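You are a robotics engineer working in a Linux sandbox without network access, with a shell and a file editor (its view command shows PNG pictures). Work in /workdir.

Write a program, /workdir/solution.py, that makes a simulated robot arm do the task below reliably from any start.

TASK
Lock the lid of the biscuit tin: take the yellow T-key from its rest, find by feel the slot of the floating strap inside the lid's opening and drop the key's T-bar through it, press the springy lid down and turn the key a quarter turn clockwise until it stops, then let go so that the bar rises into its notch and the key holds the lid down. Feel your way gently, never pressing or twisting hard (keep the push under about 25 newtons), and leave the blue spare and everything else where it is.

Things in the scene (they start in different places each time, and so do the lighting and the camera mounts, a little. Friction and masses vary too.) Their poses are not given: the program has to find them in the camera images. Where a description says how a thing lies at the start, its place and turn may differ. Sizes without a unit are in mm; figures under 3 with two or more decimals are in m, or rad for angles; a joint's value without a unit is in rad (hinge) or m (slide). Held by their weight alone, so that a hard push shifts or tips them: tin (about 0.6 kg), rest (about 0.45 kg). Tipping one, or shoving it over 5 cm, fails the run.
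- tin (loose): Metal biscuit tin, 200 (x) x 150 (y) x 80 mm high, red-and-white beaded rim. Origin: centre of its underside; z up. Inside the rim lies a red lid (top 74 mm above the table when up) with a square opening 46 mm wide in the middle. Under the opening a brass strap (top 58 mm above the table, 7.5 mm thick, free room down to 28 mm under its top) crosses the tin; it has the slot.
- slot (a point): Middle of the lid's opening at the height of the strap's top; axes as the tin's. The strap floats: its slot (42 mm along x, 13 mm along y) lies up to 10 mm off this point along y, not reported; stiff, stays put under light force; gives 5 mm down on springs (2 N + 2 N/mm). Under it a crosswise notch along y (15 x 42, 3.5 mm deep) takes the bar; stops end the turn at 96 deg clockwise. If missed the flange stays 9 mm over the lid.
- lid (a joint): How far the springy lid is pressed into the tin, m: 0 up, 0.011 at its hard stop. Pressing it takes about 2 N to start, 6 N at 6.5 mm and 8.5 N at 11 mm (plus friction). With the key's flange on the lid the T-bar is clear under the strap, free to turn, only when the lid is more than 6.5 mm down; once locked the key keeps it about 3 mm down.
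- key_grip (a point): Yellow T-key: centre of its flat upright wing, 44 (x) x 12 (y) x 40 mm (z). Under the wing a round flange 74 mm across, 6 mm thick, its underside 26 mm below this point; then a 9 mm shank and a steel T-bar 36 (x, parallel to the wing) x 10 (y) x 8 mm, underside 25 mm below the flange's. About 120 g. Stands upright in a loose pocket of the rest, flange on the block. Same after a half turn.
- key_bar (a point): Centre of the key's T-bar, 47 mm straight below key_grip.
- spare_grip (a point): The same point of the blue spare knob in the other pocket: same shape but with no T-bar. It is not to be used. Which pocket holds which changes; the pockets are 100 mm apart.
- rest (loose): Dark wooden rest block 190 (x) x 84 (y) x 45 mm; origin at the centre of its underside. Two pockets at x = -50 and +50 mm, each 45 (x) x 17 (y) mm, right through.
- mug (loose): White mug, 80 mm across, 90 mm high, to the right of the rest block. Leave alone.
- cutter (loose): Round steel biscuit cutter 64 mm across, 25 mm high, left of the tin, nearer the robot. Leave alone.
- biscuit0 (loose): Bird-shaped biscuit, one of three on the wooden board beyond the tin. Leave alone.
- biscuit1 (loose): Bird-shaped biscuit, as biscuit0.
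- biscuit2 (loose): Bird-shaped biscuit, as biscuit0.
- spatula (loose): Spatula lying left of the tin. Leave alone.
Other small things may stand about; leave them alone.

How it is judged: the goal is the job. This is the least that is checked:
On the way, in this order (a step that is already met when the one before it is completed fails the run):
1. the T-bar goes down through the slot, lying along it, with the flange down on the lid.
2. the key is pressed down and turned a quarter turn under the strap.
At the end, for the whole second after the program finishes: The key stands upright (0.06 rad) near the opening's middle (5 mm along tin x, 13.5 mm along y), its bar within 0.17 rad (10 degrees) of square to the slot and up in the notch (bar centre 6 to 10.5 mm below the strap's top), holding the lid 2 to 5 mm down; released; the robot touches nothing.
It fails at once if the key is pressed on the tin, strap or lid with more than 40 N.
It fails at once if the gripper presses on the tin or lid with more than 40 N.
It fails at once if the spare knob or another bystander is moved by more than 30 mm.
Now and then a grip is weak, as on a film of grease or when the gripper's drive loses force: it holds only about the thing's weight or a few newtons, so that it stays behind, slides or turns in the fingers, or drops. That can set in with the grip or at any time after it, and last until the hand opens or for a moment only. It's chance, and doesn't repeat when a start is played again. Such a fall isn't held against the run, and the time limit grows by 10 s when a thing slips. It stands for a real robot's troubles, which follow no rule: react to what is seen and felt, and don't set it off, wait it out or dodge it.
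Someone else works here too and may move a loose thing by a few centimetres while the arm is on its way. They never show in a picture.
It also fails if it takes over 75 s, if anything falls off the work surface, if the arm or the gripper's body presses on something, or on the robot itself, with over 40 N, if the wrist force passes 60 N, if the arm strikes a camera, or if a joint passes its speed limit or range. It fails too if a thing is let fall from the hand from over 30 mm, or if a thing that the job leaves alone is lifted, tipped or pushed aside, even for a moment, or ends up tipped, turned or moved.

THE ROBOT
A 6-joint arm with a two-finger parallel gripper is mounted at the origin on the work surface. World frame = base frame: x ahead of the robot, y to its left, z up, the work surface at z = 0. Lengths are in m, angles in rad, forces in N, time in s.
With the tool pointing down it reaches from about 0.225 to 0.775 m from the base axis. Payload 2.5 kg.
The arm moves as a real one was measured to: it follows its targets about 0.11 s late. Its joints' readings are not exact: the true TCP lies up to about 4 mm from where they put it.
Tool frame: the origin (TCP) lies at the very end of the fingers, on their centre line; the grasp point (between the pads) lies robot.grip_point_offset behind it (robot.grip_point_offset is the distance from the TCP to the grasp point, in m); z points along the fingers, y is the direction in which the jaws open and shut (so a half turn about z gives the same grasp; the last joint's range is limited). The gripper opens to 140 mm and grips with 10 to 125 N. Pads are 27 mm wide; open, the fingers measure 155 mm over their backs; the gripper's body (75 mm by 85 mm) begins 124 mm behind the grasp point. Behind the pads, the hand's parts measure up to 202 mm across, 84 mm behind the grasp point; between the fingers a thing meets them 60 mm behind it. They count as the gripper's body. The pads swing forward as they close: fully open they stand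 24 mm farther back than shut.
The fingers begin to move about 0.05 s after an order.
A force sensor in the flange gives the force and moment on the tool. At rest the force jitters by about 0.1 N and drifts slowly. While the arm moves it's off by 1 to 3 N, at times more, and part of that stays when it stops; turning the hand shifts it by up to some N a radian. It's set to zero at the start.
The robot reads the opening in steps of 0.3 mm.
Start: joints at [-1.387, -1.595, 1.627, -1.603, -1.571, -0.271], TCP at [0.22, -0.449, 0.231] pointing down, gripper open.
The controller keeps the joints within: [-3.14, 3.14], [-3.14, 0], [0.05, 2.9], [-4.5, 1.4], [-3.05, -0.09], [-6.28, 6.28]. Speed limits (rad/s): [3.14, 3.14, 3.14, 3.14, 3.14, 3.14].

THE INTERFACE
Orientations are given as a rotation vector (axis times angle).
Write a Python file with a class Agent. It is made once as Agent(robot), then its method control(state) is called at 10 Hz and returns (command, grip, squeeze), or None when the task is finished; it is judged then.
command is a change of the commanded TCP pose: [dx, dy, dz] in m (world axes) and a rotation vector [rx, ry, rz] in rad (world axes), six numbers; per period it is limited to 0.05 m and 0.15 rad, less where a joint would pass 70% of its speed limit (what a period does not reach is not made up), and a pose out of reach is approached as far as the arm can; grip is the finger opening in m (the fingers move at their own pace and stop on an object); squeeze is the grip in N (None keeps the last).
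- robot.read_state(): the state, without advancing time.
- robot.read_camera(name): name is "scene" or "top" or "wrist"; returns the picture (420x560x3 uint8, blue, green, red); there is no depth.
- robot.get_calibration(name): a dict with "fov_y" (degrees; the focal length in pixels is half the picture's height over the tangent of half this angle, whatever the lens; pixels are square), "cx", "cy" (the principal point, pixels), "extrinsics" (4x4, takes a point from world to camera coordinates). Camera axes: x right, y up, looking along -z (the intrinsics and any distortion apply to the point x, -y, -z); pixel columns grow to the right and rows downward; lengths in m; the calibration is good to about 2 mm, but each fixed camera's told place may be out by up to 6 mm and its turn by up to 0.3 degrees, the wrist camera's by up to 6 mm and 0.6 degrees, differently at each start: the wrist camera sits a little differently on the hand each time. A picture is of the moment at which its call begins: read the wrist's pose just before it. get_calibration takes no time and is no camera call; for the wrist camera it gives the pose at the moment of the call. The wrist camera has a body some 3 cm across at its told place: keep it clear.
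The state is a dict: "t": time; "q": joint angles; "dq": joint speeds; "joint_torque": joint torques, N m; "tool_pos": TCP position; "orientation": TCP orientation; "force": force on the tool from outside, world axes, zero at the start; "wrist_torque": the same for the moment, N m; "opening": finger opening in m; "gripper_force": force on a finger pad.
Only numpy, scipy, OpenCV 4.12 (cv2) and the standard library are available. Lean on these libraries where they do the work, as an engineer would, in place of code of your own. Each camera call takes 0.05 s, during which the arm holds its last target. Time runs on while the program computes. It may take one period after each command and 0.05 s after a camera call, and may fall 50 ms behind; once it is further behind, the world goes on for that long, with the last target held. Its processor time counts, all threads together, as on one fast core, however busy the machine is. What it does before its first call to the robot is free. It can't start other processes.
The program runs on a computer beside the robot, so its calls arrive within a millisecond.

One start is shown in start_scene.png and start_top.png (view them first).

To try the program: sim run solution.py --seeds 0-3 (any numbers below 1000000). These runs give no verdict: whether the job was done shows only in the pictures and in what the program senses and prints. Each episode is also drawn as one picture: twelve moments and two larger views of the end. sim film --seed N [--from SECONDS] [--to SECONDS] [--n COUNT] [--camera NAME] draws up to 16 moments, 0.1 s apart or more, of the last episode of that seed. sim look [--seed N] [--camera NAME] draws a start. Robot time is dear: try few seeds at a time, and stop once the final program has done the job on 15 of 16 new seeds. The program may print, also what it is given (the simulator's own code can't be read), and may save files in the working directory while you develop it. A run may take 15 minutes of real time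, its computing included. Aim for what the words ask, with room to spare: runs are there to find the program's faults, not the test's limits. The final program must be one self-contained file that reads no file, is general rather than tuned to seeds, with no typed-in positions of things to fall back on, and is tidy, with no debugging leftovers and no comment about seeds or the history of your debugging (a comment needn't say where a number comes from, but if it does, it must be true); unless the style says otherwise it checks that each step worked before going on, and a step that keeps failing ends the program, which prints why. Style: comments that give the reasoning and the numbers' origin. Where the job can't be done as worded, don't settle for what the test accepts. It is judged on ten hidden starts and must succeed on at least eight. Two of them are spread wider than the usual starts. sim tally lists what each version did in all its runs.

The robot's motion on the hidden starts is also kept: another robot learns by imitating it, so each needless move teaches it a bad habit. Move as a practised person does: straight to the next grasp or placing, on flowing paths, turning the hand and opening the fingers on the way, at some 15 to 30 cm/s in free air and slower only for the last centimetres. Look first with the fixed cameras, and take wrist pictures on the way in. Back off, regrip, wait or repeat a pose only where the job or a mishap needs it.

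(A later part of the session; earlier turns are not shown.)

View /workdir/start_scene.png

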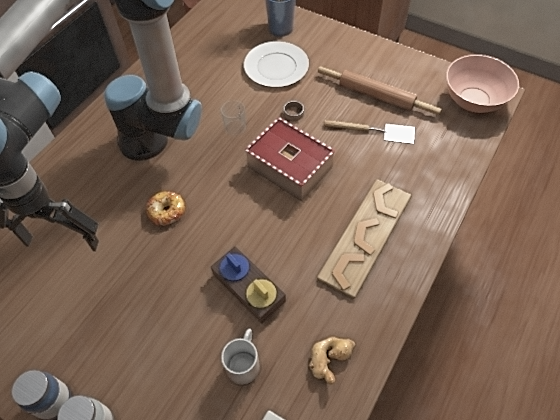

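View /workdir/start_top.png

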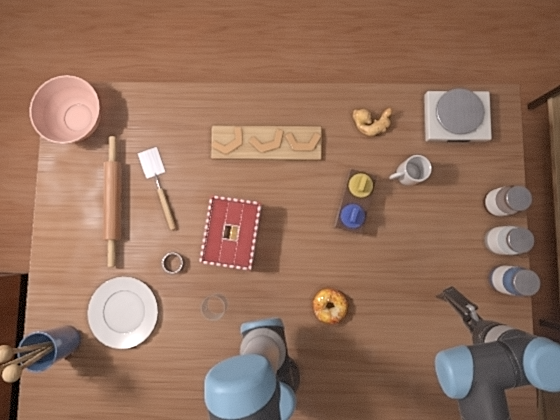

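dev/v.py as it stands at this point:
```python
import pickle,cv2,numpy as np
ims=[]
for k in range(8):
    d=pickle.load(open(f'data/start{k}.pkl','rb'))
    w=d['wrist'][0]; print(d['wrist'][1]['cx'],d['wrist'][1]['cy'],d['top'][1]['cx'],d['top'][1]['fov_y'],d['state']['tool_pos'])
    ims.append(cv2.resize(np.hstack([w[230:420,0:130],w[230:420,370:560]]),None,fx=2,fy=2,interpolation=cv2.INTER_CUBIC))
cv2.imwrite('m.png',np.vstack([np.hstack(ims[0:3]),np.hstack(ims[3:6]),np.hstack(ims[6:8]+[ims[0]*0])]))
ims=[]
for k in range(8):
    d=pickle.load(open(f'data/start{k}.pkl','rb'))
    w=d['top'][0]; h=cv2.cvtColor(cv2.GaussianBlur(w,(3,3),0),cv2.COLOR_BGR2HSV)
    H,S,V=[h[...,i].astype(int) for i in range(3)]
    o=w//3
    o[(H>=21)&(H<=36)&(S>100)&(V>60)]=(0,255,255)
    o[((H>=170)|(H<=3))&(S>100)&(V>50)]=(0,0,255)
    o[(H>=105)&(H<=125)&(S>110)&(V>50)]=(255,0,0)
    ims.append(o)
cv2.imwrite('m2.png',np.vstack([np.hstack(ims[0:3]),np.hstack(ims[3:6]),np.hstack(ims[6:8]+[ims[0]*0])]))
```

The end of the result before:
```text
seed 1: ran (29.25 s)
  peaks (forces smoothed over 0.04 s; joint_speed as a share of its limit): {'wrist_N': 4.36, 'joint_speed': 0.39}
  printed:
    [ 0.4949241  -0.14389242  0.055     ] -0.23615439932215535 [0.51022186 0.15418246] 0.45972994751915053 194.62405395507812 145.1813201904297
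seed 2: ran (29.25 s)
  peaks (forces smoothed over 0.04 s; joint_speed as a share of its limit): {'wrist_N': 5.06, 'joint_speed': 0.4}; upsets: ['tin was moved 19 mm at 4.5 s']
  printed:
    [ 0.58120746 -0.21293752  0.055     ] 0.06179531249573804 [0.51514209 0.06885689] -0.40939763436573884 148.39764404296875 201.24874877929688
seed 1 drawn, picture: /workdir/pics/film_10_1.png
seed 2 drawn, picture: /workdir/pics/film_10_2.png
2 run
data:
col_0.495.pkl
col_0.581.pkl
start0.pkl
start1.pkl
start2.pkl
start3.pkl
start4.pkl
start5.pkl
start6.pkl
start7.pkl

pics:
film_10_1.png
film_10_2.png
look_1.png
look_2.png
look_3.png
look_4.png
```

```bash
cd /workdir; cat > dev/v.py <<'E'
import pickle,cv2,numpy as np,sys
d=pickle.load(open(sys.argv[1],'rb'))
P=d['pics']
idx=[int(a) for a in sys.argv[3:]] or range(len(P))
sc=float(sys.argv[2])
ims=[]
for i in idx:
    p=P[i]; im=cv2.resize(p['im'],None,fx=sc,fy=sc,interpolation=cv2.INTER_AREA if sc<1 else cv2.INTER_CUBIC)
    cv2.putText(im,f"{i} {p['tag']} {p['st']['t']:.2f}",(3,14),0,0.5,(0,255,0),1); ims.append(im)
n=max(1,int(1960/ims[0].shape[1]))
while len(ims)%n: ims.append(ims[0]*0)
cv2.imwrite('m.png',np.vstack([np.hstack(ims[i:i+n]) for i in range(0,len(ims),n)]))
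E
python3 dev/v.py data/col_0.495.pkl 0.5
```

View /workdir/m.png

View /workdir/pics/film_10_1.png

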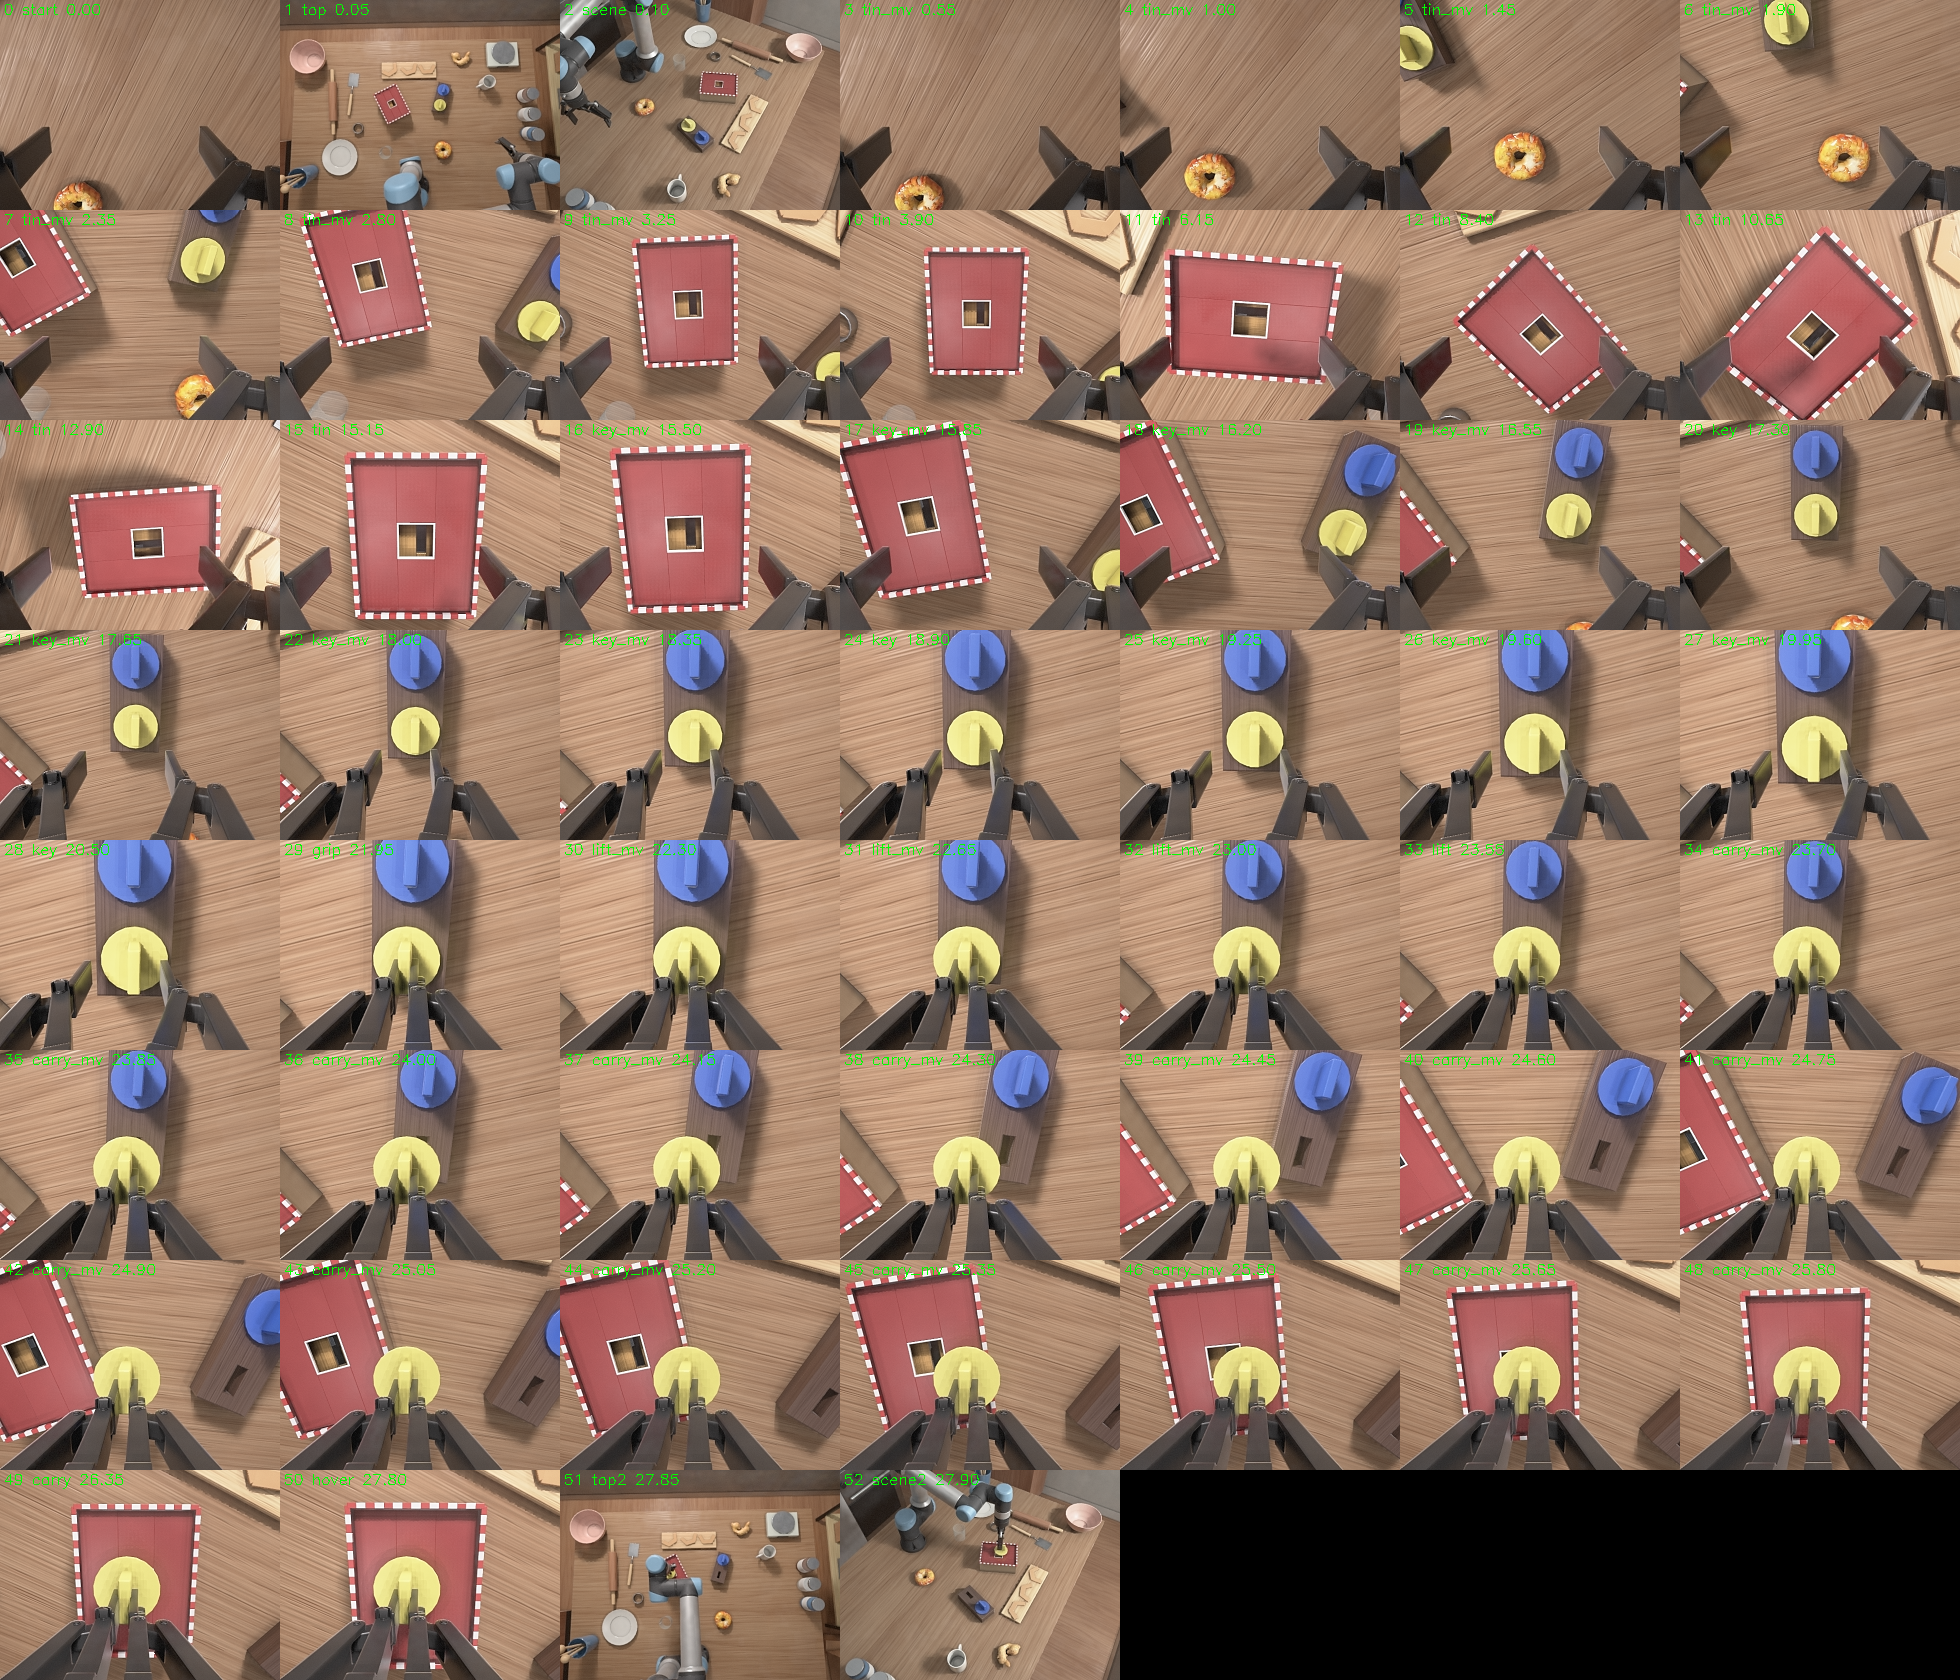

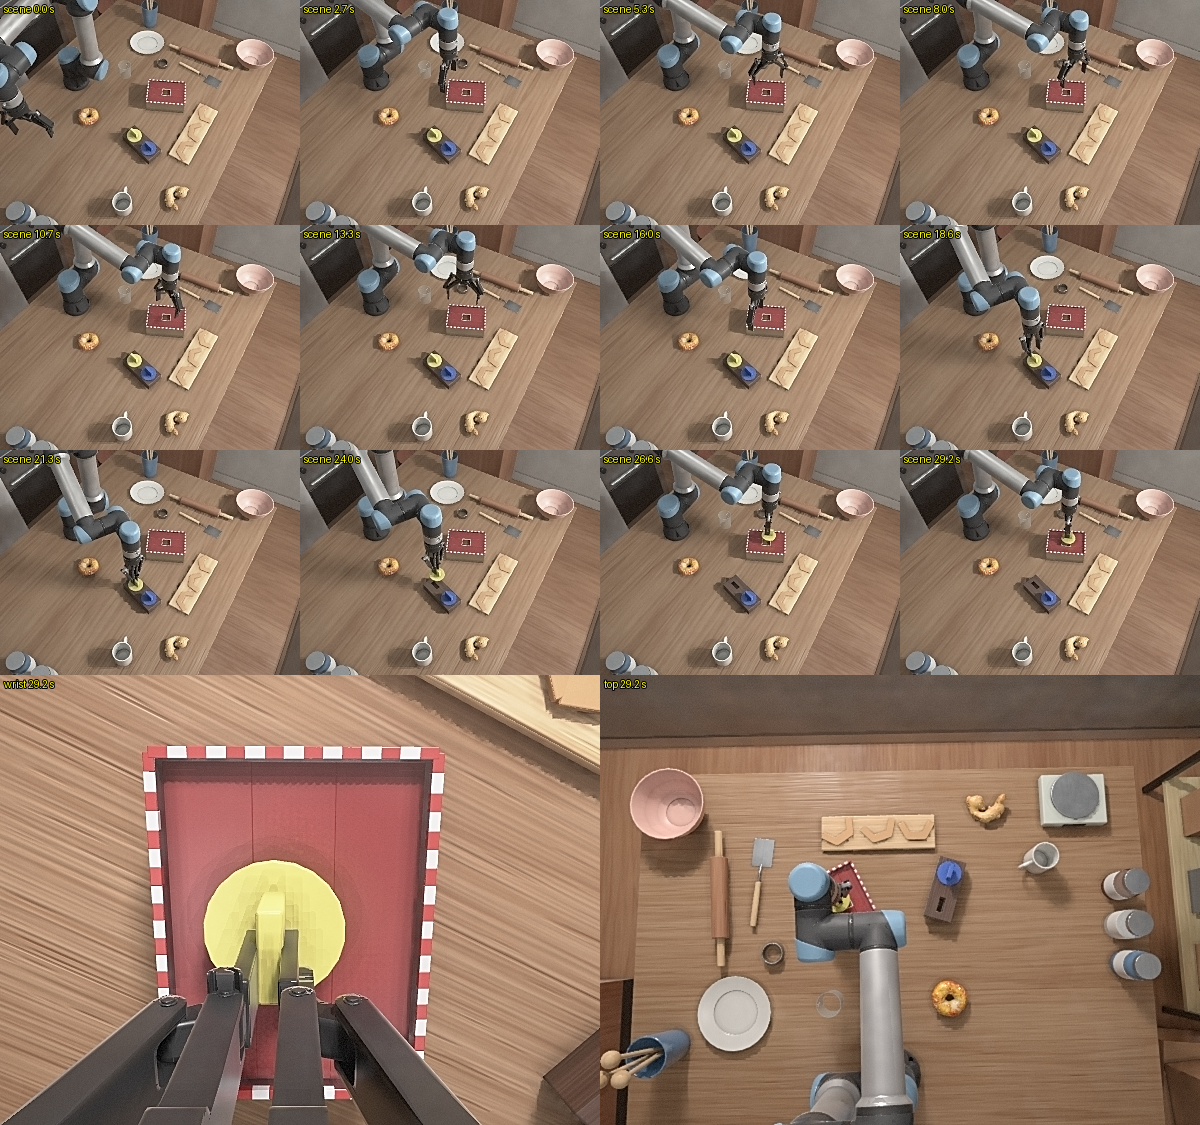

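```bash
cd /workdir; python3 dev/v.py data/col_0.495.pkl 1.7 15 28 43 50; cp m.png m2.png;  python3 dev/v.py data/col_0.581.pkl 1.7 15 28 43 50
python3 - <<'E'
import pickle,numpy as np
np.set_printoptions(precision=3,suppress=True,linewidth=200)
d=pickle.load(open('data/col_0.495.pkl','rb'))
for st,p,r in d['log'][::2]:
    if st['t']<4.5 or st['t']>17: print(f"{st['t']:.2f}",p*1000,(st['tool_pos']-p)*1000,st['force'],st['wrist_torque'],round(st['opening'],4),round(st['gripper_force'],1))
E
```

View /workdir/m2.png

View /workdir/m.png

```text
0.00 [ 219.649 -449.18   231.199] [0. 0. 0.] [0. 0. 0.] [0.008 0.005 0.003] 0.14 0.0
0.35 [ 223.351 -441.493  230.801] [-2.393 -4.939  0.199] [0.011 0.173 0.495] [-0.064  0.029  0.006] 0.14 0.0
0.55 [ 233.769 -419.861  229.683] [ -5.656 -11.798   0.555] [0.3   0.459 0.707] [-0.061  0.027  0.002] 0.14 0.0
0.80 [ 249.869 -386.43   227.954] [ -8.268 -17.422   0.86 ] [-0.178 -0.746  0.038] [-0.051  0.031  0.006] 0.14 0.0
1.00 [ 270.618 -343.346  225.726] [-10.487 -22.409   1.196] [ 0.34  -0.313  1.485] [-0.04   0.012  0.009] 0.14 0.0
1.25 [ 294.983 -292.753  223.11 ] [-11.957 -25.692   1.324] [0.928 0.399 0.4  ] [-0.072  0.025  0.016] 0.14 0.0
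1.45 [ 321.931 -236.796  220.217] [-13.196 -28.744   1.536] [ 2.783  2.33  -0.798] [-0.008  0.005  0.03 ] 0.14 0.0
1.70 [ 350.428 -177.622  217.157] [-13.664 -29.791   1.526] [ 0.114  0.668 -0.53 ] [-0.054  0.006  0.04 ] 0.14 0.0
1.90 [ 379.443 -117.375  214.042] [-14.028 -30.845   1.583] [2.356 2.652 1.158] [-0.005  0.     0.043] 0.14 0.0
2.15 [407.94  -58.201 210.982] [-13.568 -29.652   1.583] [ 1.661  4.659 -0.707] [-0.034  0.021  0.065] 0.14 0.0
2.35 [434.888  -2.245 208.089] [-13.031 -28.51    1.584] [2.021 4.295 0.451] [ 0.035 -0.01   0.071] 0.14 0.0
2.60 [459.253  48.348 205.473] [-11.549 -25.047   1.433] [0.634 4.785 0.154] [-0.009  0.012  0.077] 0.14 0.0
2.80 [480.002  91.433 203.245] [ -9.992 -21.561   1.232] [1.043 4.592 1.108] [ 0.049 -0.009  0.078] 0.14 0.0
3.05 [496.102 124.864 201.516] [ -7.492 -15.996   0.914] [ 1.078  3.733 -0.729] [0.018 0.006 0.07 ] 0.14 0.0
3.25 [506.52  146.495 200.397] [ -4.831 -10.181   0.526] [ 2.031  6.132 -1.314] [ 0.063 -0.006  0.08 ] 0.14 0.0
3.50 [510.222 154.182 200.   ] [-1.33  -2.733  0.178] [ 1.162  5.971 -0.785] [ 0.057 -0.009  0.091] 0.14 0.0
3.70 [510.222 154.182 200.   ] [-0.048 -0.059 -0.026] [ 1.195  5.352 -0.724] [0.013 0.019 0.087] 0.14 0.0
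3.90 [510.222 154.182 200.   ] [-0.002  0.    -0.005] [ 0.93   5.761 -0.601] [0.013 0.017 0.096] 0.14 0.0
4.15 [510.222 154.182 197.257] [0.043 0.002 1.787] [ 1.21   5.343 -0.044] [0.012 0.013 0.104] 0.14 0.0
4.35 [510.222 154.182 189.904] [0.004 0.001 3.958] [0.597 5.33  0.515] [0.013 0.016 0.105] 0.14 0.0
17.20 [ 494.924 -143.892  200.   ] [-0.004  0.002 -0.012] [1.628 3.195 0.128] [0.002 0.    0.058] 0.14 0.0
17.45 [ 494.924 -143.892  197.48 ] [ 0.059 -0.036  2.06 ] [1.441 3.677 0.6  ] [ 0.002 -0.017  0.068] 0.1302 0.0
17.65 [ 494.924 -143.892  180.56 ] [ 0.146 -0.089  9.474] [1.04  2.431 0.271] [ 0.013 -0.003  0.053] 0.08 0.0
17.90 [ 494.924 -143.892  155.   ] [ 0.187 -0.114 13.089] [2.147 3.481 0.669] [ 0.003 -0.006  0.054] 0.0498 0.0
18.15 [ 494.924 -143.892  129.44 ] [ 0.066 -0.04  10.799] [2.138 2.96  1.225] [-0.005 -0.026  0.057] 0.0498 0.0
18.35 [ 494.924 -143.892  112.52 ] [-0.043  0.019  7.585] [1.868 3.452 0.49 ] [ 0.004 -0.002  0.052] 0.0498 0.0
18.60 [ 494.924 -143.892  110.   ] [-0.073  0.037  0.489] [ 1.265  3.102 -0.288] [-0.002  0.012  0.063] 0.0498 0.0
18.80 [ 494.924 -143.892  110.   ] [-0.01   0.006 -0.001] [ 1.82   2.691 -0.096] [0.004 0.    0.064] 0.0498 0.0
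19.05 [ 494.924 -143.892  108.6  ] [ 0.035 -0.017  1.136] [1.894 3.121 0.022] [0.011 0.014 0.048] 0.06 0.0
19.25 [ 494.924 -143.892   99.2  ] [ 0.047 -0.029  5.222] [2.329 2.558 1.223] [ 0.01  -0.006  0.067] 0.0698 0.0
19.50 [ 494.924 -143.892   85.   ] [ 0.088 -0.054  7.27 ] [1.388 3.037 1.113] [ 0.    -0.009  0.059] 0.0698 0.0
19.75 [ 494.924 -143.892   70.8  ] [ 0.021 -0.02   5.997] [1.125 2.023 0.516] [ 0.005 -0.016  0.042] 0.0698 0.0
19.95 [ 494.924 -143.892   61.4  ] [-0.041  0.017  4.214] [1.709 3.053 0.179] [ 0.013 -0.007  0.051] 0.0698 0.0
20.20 [ 494.924 -143.892   60.   ] [-0.047  0.021  0.272] [1.442 3.382 0.456] [ 0.018 -0.     0.058] 0.0698 0.0
20.40 [ 494.924 -143.892   60.   ] [-0.005 -0.005 -0.   ] [ 1.231  2.633 -0.126] [ 0.017 -0.003  0.063] 0.0698 0.0
20.65 [ 494.924 -143.892   60.   ] [ 0.002 -0.008  0.004] [ 1.452  2.941 -0.44 ] [ 0.011 -0.     0.055] 0.06 0.0
20.85 [ 494.924 -143.892   60.   ] [ 0.039 -0.345  0.161] [ 1.301 -2.188  3.274] [-0.549 -0.071  0.135] 0.0105 29.1
21.05 [ 494.924 -143.892   60.   ] [ 0.139 -0.18   0.208] [1.471 2.015 1.963] [-0.152  0.056  0.047] 0.0105 40.0
21.25 [ 494.924 -143.892   60.   ] [ 0.139 -0.18   0.208] [1.831 2.045 1.887] [-0.147  0.064  0.054] 0.0105 40.0
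21.45 [ 494.924 -143.892   60.   ] [ 0.14  -0.181  0.214] [1.382 2.103 1.934] [-0.147  0.056  0.056] 0.0105 40.0
21.65 [ 494.924 -143.892   60.   ] [ 0.139 -0.18   0.208] [1.338 2.198 1.894] [-0.145  0.057  0.044] 0.0105 40.0
21.85 [ 494.924 -143.892   60.   ] [ 0.139 -0.18   0.208] [1.465 2.011 1.912] [-0.152  0.046  0.047] 0.0105 40.0
22.10 [ 494.924 -143.892   62.1  ] [-0.046 -0.005 -1.655] [ 1.692  3.142 -2.131] [0.042 0.027 0.056] 0.0105 39.6
22.30 [ 494.924 -143.892   76.2  ] [-0.211  0.109 -8.046] [ 2.073  3.073 -1.715] [0.006 0.017 0.066] 0.0105 39.6
22.55 [ 494.924 -143.892   97.5  ] [ -0.156   0.088 -11.074] [ 1.694  3.03  -2.307] [0.014 0.02  0.055] 0.0105 39.6
22.80 [ 494.924 -143.892  118.8  ] [-0.069  0.041 -9.143] [ 1.275  3.585 -2.28 ] [0.022 0.029 0.058] 0.0105 39.6
23.00 [ 494.924 -143.892  132.9  ] [ 0.012 -0.008 -6.471] [ 1.069  3.342 -0.733] [0.009 0.013 0.057] 0.0105 39.6
23.25 [ 494.924 -143.892  135.   ] [-0.03   0.018 -0.536] [ 1.971  2.889 -1.4  ] [0.013 0.018 0.07 ] 0.0105 39.6
23.45 [ 494.924 -143.892  135.   ] [-0.093  0.056 -0.146] [ 2.035  3.394 -1.616] [0.019 0.014 0.063] 0.0105 39.6
23.70 [ 495.096 -140.545  135.   ] [-0.22  -2.605 -0.144] [ 2.242  2.922 -2.039] [-0.05   0.016  0.059] 0.0105 39.6
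24.00 [ 496.336 -116.385  135.   ] [ -0.689 -12.387  -0.153] [ 1.986  3.045 -1.578] [-0.191  0.033  0.042] 0.0105 39.7
24.30 [498.472 -74.759 135.   ] [ -0.959 -19.353  -0.137] [ 2.306  0.694 -1.25 ] [-0.27   0.025  0.05 ] 0.0105 39.7
24.60 [501.146 -22.654 135.   ] [ -1.096 -23.284  -0.128] [ 0.838  1.436 -1.963] [-0.297  0.034  0.053] 0.0105 39.7
24.90 [504.     32.944 135.   ] [ -1.127 -24.196  -0.128] [ 2.112  2.389 -2.755] [-0.297  0.023  0.062] 0.0105 39.7
25.20 [506.674  85.049 135.   ] [ -1.062 -22.063  -0.183] [ 1.641  2.963 -1.317] [-0.246  0.007  0.078] 0.0105 39.7
25.50 [508.81  126.675 135.   ] [ -0.878 -16.874  -0.175] [ 0.932  3.385 -2.841] [-0.177  0.04   0.076] 0.0105 39.7
25.80 [510.05  150.835 135.   ] [-0.528 -8.621 -0.129] [ 0.417  4.803 -1.797] [-0.054  0.024  0.081] 0.0105 39.7
26.05 [510.222 154.182 135.   ] [-0.158 -0.691 -0.15 ] [ 1.896  4.721 -1.425] [0.059 0.019 0.076] 0.0105 39.7
26.25 [510.222 154.182 135.   ] [-0.114 -0.01  -0.146] [ 1.003  4.6   -2.135] [0.009 0.03  0.08 ] 0.0105 39.7
26.50 [510.222 154.182 134.3  ] [-0.086 -0.009  0.427] [ 0.81   4.793 -2.211] [0.01  0.022 0.072] 0.0105 39.7
26.70 [510.222 154.182 129.6  ] [-0.061 -0.008  2.498] [ 0.581  5.064 -1.161] [0.016 0.012 0.087] 0.0105 39.7
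26.90 [510.222 154.182 122.5  ] [-0.087 -0.003  3.536] [ 0.774  5.745 -0.485] [0.001 0.011 0.081] 0.0105 39.7
27.10 [510.222 154.182 115.4  ] [-0.116 -0.004  3.355] [ 0.936  4.813 -1.302] [0.009 0.012 0.077] 0.0105 39.7
27.30 [510.222 154.182 110.7  ] [-0.041 -0.001  2.109] [0.254 5.249 1.152] [0.004 0.178 0.087] 0.0105 39.9
27.50 [510.222 154.182 110.   ] [0.05  0.002 0.342] [-0.392  5.211  2.538] [-0.003  0.267  0.096] 0.0105 40.1
27.70 [510.222 154.182 110.   ] [0.08  0.004 0.197] [-0.193  5.16   2.562] [-0.006  0.297  0.088] 0.0105 40.1
```

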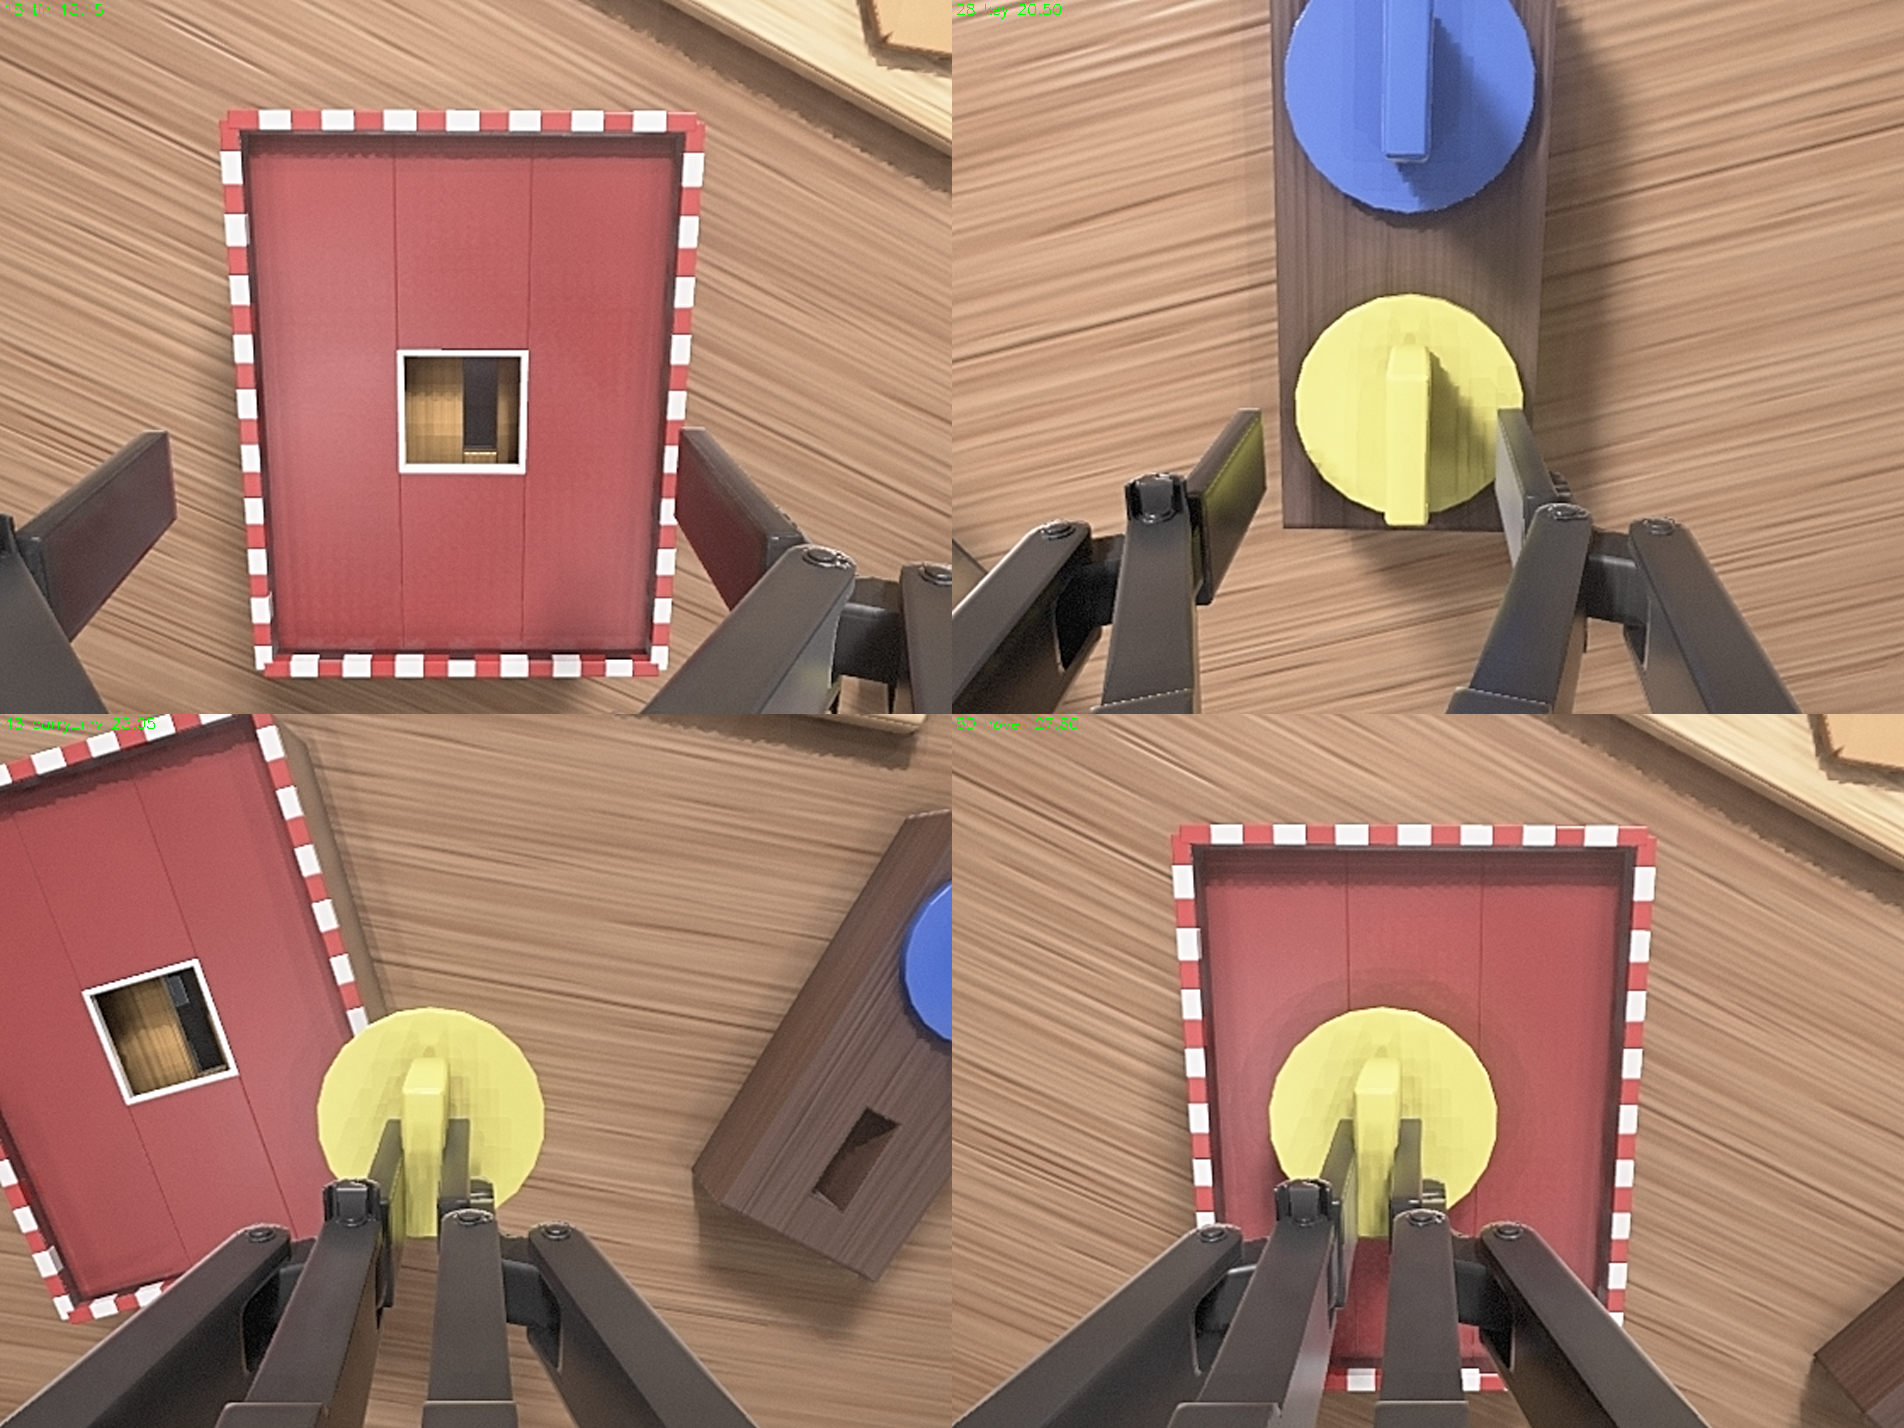

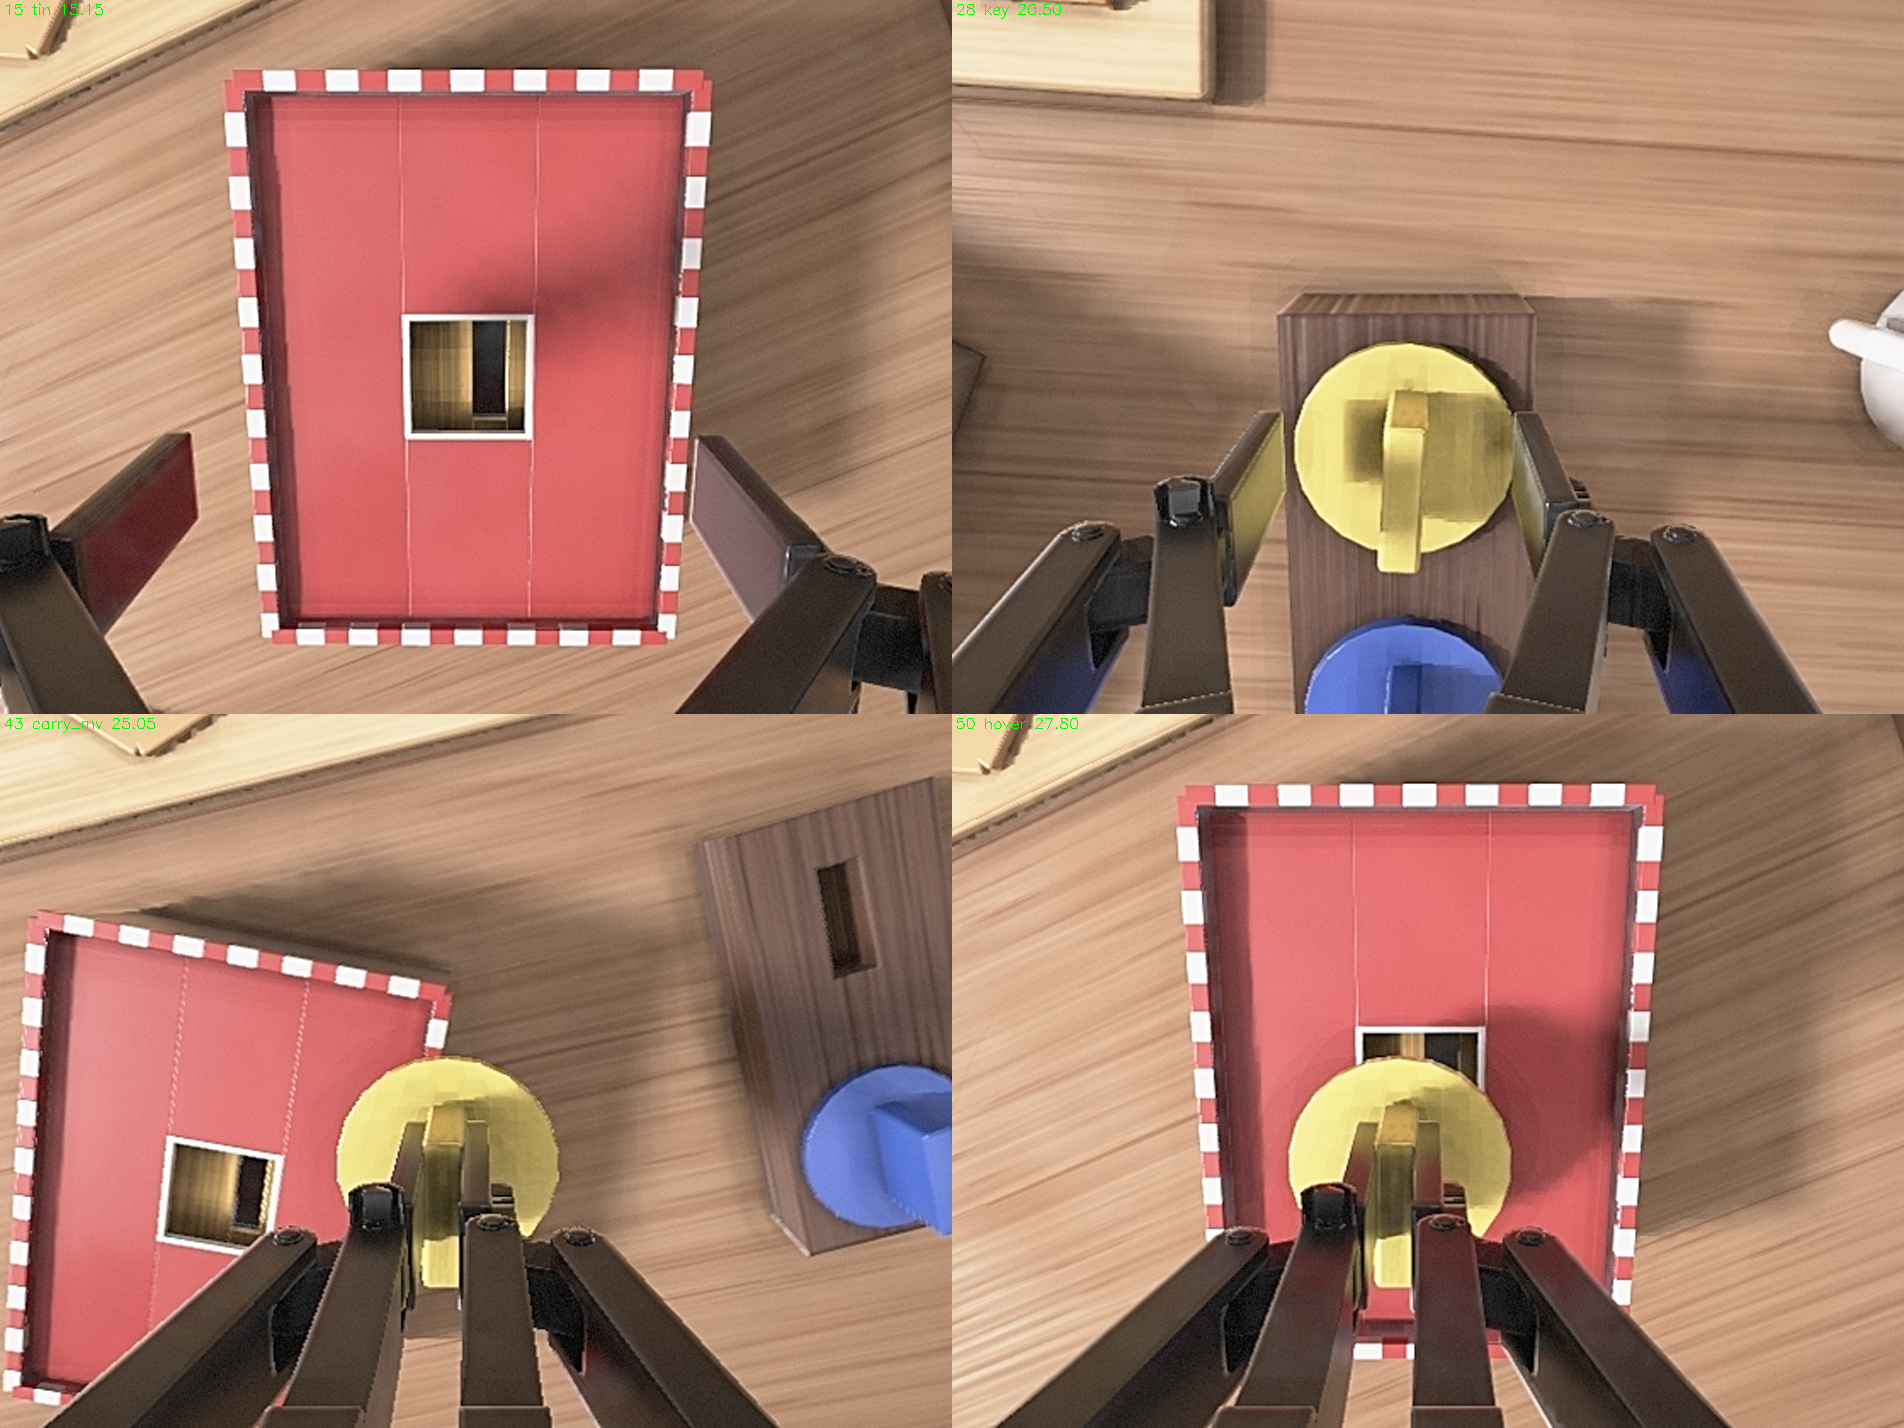

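```bash
cd /workdir; cat > dev/ba.py <<'E'
import pickle,cv2,numpy as np,sys
from scipy.spatial.transform import Rotation as R
from scipy.optimize import least_squares
np.set_printoptions(precision=3,suppress=True,linewidth=200)
def pose(rv,p):
    T=np.eye(4);T[:3,:3]=R.from_rotvec(rv).as_matrix();T[:3,3]=p;return T
def blobs(im):
    mn=im.min(2).astype(np.float32); mx=im.max(2).astype(np.float32)
    m=((mn>0.85*mx)&(mn>130)).astype(np.uint8)
    n,l,s,c=cv2.connectedComponentsWithStats(m)
    return np.array([c[i] for i in range(1,n) if 25<s[i,4]<400 and s[i,4]>0.45*s[i,2]*s[i,3] and s[i,0]>0 and s[i,1]>0 and s[i,0]+s[i,2]<560 and s[i,1]+s[i,3]<420])
def model(m):
    a,b,pa,pb=m
    return np.array([(s*a,k*pb,0) for s in(-1,1) for k in range(-3,4)]+[(k*pa,s*b,0) for s in(-1,1) for k in range(-4,5)])
def proj(E,cal,P):
    f=210/np.tan(np.radians(cal['fov_y'])/2);Q=P@E[:3,:3].T+E[:3,3]
    return np.c_[cal['cx']+f*Q[:,0]/-Q[:,2],cal['cy']-f*Q[:,1]/-Q[:,2]]
out={}
for fn,idx in (('data/col_0.495.pkl',[10,11,12,13,14,15]),('data/col_0.581.pkl',[11,12,13,14,15])):
    d=pickle.load(open(fn,'rb'));P=d['pics']
    obs=[]
    for i in idx:
        p=P[i];B=blobs(p['im']);T=pose(p['st']['orientation'],p['st']['tool_pos'])
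        obs.append((p,B,T))
    C0=np.linalg.inv(obs[0][2])@np.linalg.inv(obs[0][0]['cal']['extrinsics'])
    M0=[.1,.075,.02105,.02]
    def pred(x,o):
        C=C0@pose(x[:3],x[3:6]);W=pose(x[6:9],x[9:12]);
        return proj(np.linalg.inv(o[2]@C)@W,o[0]['cal'],model(x[12:16]))
    x=np.r_[np.zeros(6),0,0,d['info']['ty'],d['info']['tin'],0.082,M0]
    M=[]
    for o in obs:
        q=pred(x,o);B=o[1]
        # best shift by voting
        best=max(((np.sum(np.linalg.norm((q+s)[:,None]-B,axis=2).min(1)<7),tuple(s)) for s in (B[:,None]-q).reshape(-1,2) if np.hypot(*s)<60))
        q=q+best[1];D=np.linalg.norm(q[:,None]-B,axis=2);k=np.where(D.min(1)<10)[0];M.append((k,B[D.argmin(1)[k]]))
    def res(x):return np.concatenate([(pred(x,o)[k]-b).ravel() for o,(k,b) in zip(obs,M)]+[[(x[11]-.082)*300]])
    r=least_squares(res,x,loss='soft_l1',f_scale=.5,x_scale=.01);x=r.x
    print([len(k) for k,b in M],'rms',np.sqrt(np.mean(r.fun**2)),np.median(abs(r.fun)))
    C=C0@pose(x[:3],x[3:6])
    print('cam rot deg',np.degrees(x[:3]),'shift tool',(C-C0)[:3,3]*1000,'tin',np.degrees(x[6:9]),x[9:12]*1000,'model',x[12:]*1000,d['info'])
    out[fn]=(C,x)
    # per picture pose, moving ones included
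    for i,p in enumerate(P):
        if p['n']!='wrist' or i<7 or 18<i<40: continue
        o=(p,blobs(p['im']),pose(p['st']['orientation'],p['st']['tool_pos']))
        if len(o[1])<5: continue
        q=pred(x,o);D=np.linalg.norm(q[:,None]-o[1],axis=2);k=np.where(D.min(1)<8)[0]
        if len(k)>4: e=o[1][D.argmin(1)[k]]-q[k];print(i,p['tag'],len(k),np.median(e,0),e.std(0),np.linalg.norm(p['st']['dq']))
pickle.dump(out,open('data/ba.pkl','wb'))
E
python3 dev/ba.py
```

```text
[32, 27, 30, 24, 27, 30] rms 2.5700646763416857 0.800408369618026
cam rot deg [ 0.35   0.016 -1.205] shift tool [-0.65   5.389 -1.293] tin [-0.51   2.334 24.888] [516.936 146.41   82.   ] model [96.313 74.66  19.986 19.952] {'key': array([ 0.495, -0.144,  0.055]), 'ky': np.float64(-0.23615439932215535), 'tin': array([0.51 , 0.154]), 'ty': np.float64(0.45972994751915053)}
7 tin_mv 6 [ 2.518 -4.078] [0.485 0.207] 0.8545492885408168
8 tin_mv 24 [ 1.288 -1.873] [1.57  3.328] 0.6655749319271145
9 tin_mv 32 [ 0.52  -0.623] [0.69  2.815] 0.34686806132527315
10 tin 32 [ 0.24  -0.222] [0.625 2.647] 0.0013973484538156943
11 tin 23 [-0.316  0.019] [0.696 1.036] 0.0009725289827318746
12 tin 30 [-0.237 -0.127] [2.273 1.84 ] 0.0007421825141104112
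13 tin 28 [ 0.221 -0.372] [2.283 2.176] 0.0009353309464784148
14 tin 23 [ 0.453 -0.26 ] [0.65  1.099] 0.0007642136323558862
15 tin 32 [ 0.192 -0.246] [1.149 2.876] 0.0013799898192117382
16 key_mv 32 [ 0.412 -0.41 ] [1.154 2.989] 0.3190428514870021
17 key_mv 28 [ 0.932 -1.821] [1.88 3.14] 0.6002439839863316
18 key_mv 11 [ 1.095 -4.224] [1.25 0.88] 0.6630306912899852
40 carry_mv 7 [ 1.91  -5.727] [0.952 0.552] 0.3911668412889502
41 carry_mv 11 [ 1.987 -4.867] [2.592 2.891] 0.4126406891618173
42 carry_mv 10 [ 0.896 -4.124] [1.238 2.991] 0.4220085575707419
43 carry_mv 10 [ 0.904 -3.51 ] [1.76  1.237] 0.4197017402676362
44 carry_mv 16 [ 0.802 -2.583] [1.425 1.285] 0.4033098249093037
45 carry_mv 22 [ 0.503 -2.013] [1.201 1.374] 0.3717382085900479
46 carry_mv 24 [ 0.284 -1.557] [0.892 2.047] 0.32406145687640125
47 carry_mv 25 [ 0.261 -1.054] [0.872 2.201] 0.2601330861445651
48 carry_mv 24 [ 0.127 -0.547] [0.683 2.021] 0.17798747577712923
49 carry 25 [ 0.133 -0.417] [0.847 2.063] 0.0006850013671093471
50 hover 25 [ 0.167 -0.285] [0.894 2.534] 0.0006745840808577046
[26, 30, 24, 26, 32] rms 2.6478272038355755 1.4822824589521133
cam rot deg [ 0.529  0.087 -0.759] shift tool [-0.951 -0.117  0.319] tin [  0.737   2.752 -24.194] [526.866  56.635  82.   ] model [96.565 73.62  19.947 19.579] {'key': array([ 0.581, -0.213,  0.055]), 'ky': np.float64(0.06179531249573804), 'tin': array([0.515, 0.069]), 'ty': np.float64(-0.40939763436573884)}
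7 tin_mv 7 [-0.305 -5.766] [0.674 0.741] 0.7950339302527365
8 tin_mv 14 [-0.901 -4.396] [0.803 0.956] 0.6013284174228657
9 tin_mv 16 [-1.491 -3.816] [0.667 1.126] 0.29864575529913473
10 tin 16 [-1.207 -3.349] [0.706 1.174] 0.001383394946115697
11 tin 28 [-0.513  0.016] [3.643 1.435] 0.0008820766197824459
12 tin 30 [-0.332 -0.317] [1.989 2.281] 0.0013831074251625182
13 tin 30 [ 0.637 -0.369] [2.771 3.024] 0.0007198136949032477
14 tin 30 [ 1.456 -0.063] [3.688 1.411] 0.0006549990367498283
15 tin 32 [-0.089 -0.195] [1.336 3.386] 0.0009986612402176798
16 key_mv 31 [ 1.028 -1.06 ] [1.275 3.034] 0.5423555979539826
17 key_mv 27 [ 2.721 -0.742] [1.546 2.21 ] 1.0234408301301077
18 key_mv 14 [ 2.635 -2.011] [2.201 1.402] 1.136652891365347
40 carry_mv 9 [ 0.882 -3.697] [1.672 1.911] 0.7092981298825649
41 carry_mv 10 [-0.53  -1.343] [1.632 1.714] 0.7423090983061301
42 carry_mv 10 [-0.98  -0.618] [2.163 1.178] 0.7537765942129266
43 carry_mv 15 [-0.604 -1.919] [2.028 2.32 ] 0.7427819647361621
44 carry_mv 18 [-0.016 -2.414] [1.611 2.783] 0.7078975887688389
45 carry_mv 20 [-0.273 -1.251] [1.456 2.718] 0.6474728614704146
46 carry_mv 23 [ 0.124 -1.043] [1.485 2.569] 0.5604035704301921
47 carry_mv 25 [ 0.117 -0.817] [1.43  2.596] 0.4462992285131585
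48 carry_mv 25 [ 0.128 -0.601] [1.071 2.798] 0.3036142304304878
49 carry 26 [ 0.219 -0.69 ] [1.472 2.682] 0.0007624241505127308
50 hover 25 [-0.156 -0.429] [1.611 3.057] 0.0013852610292126265
```

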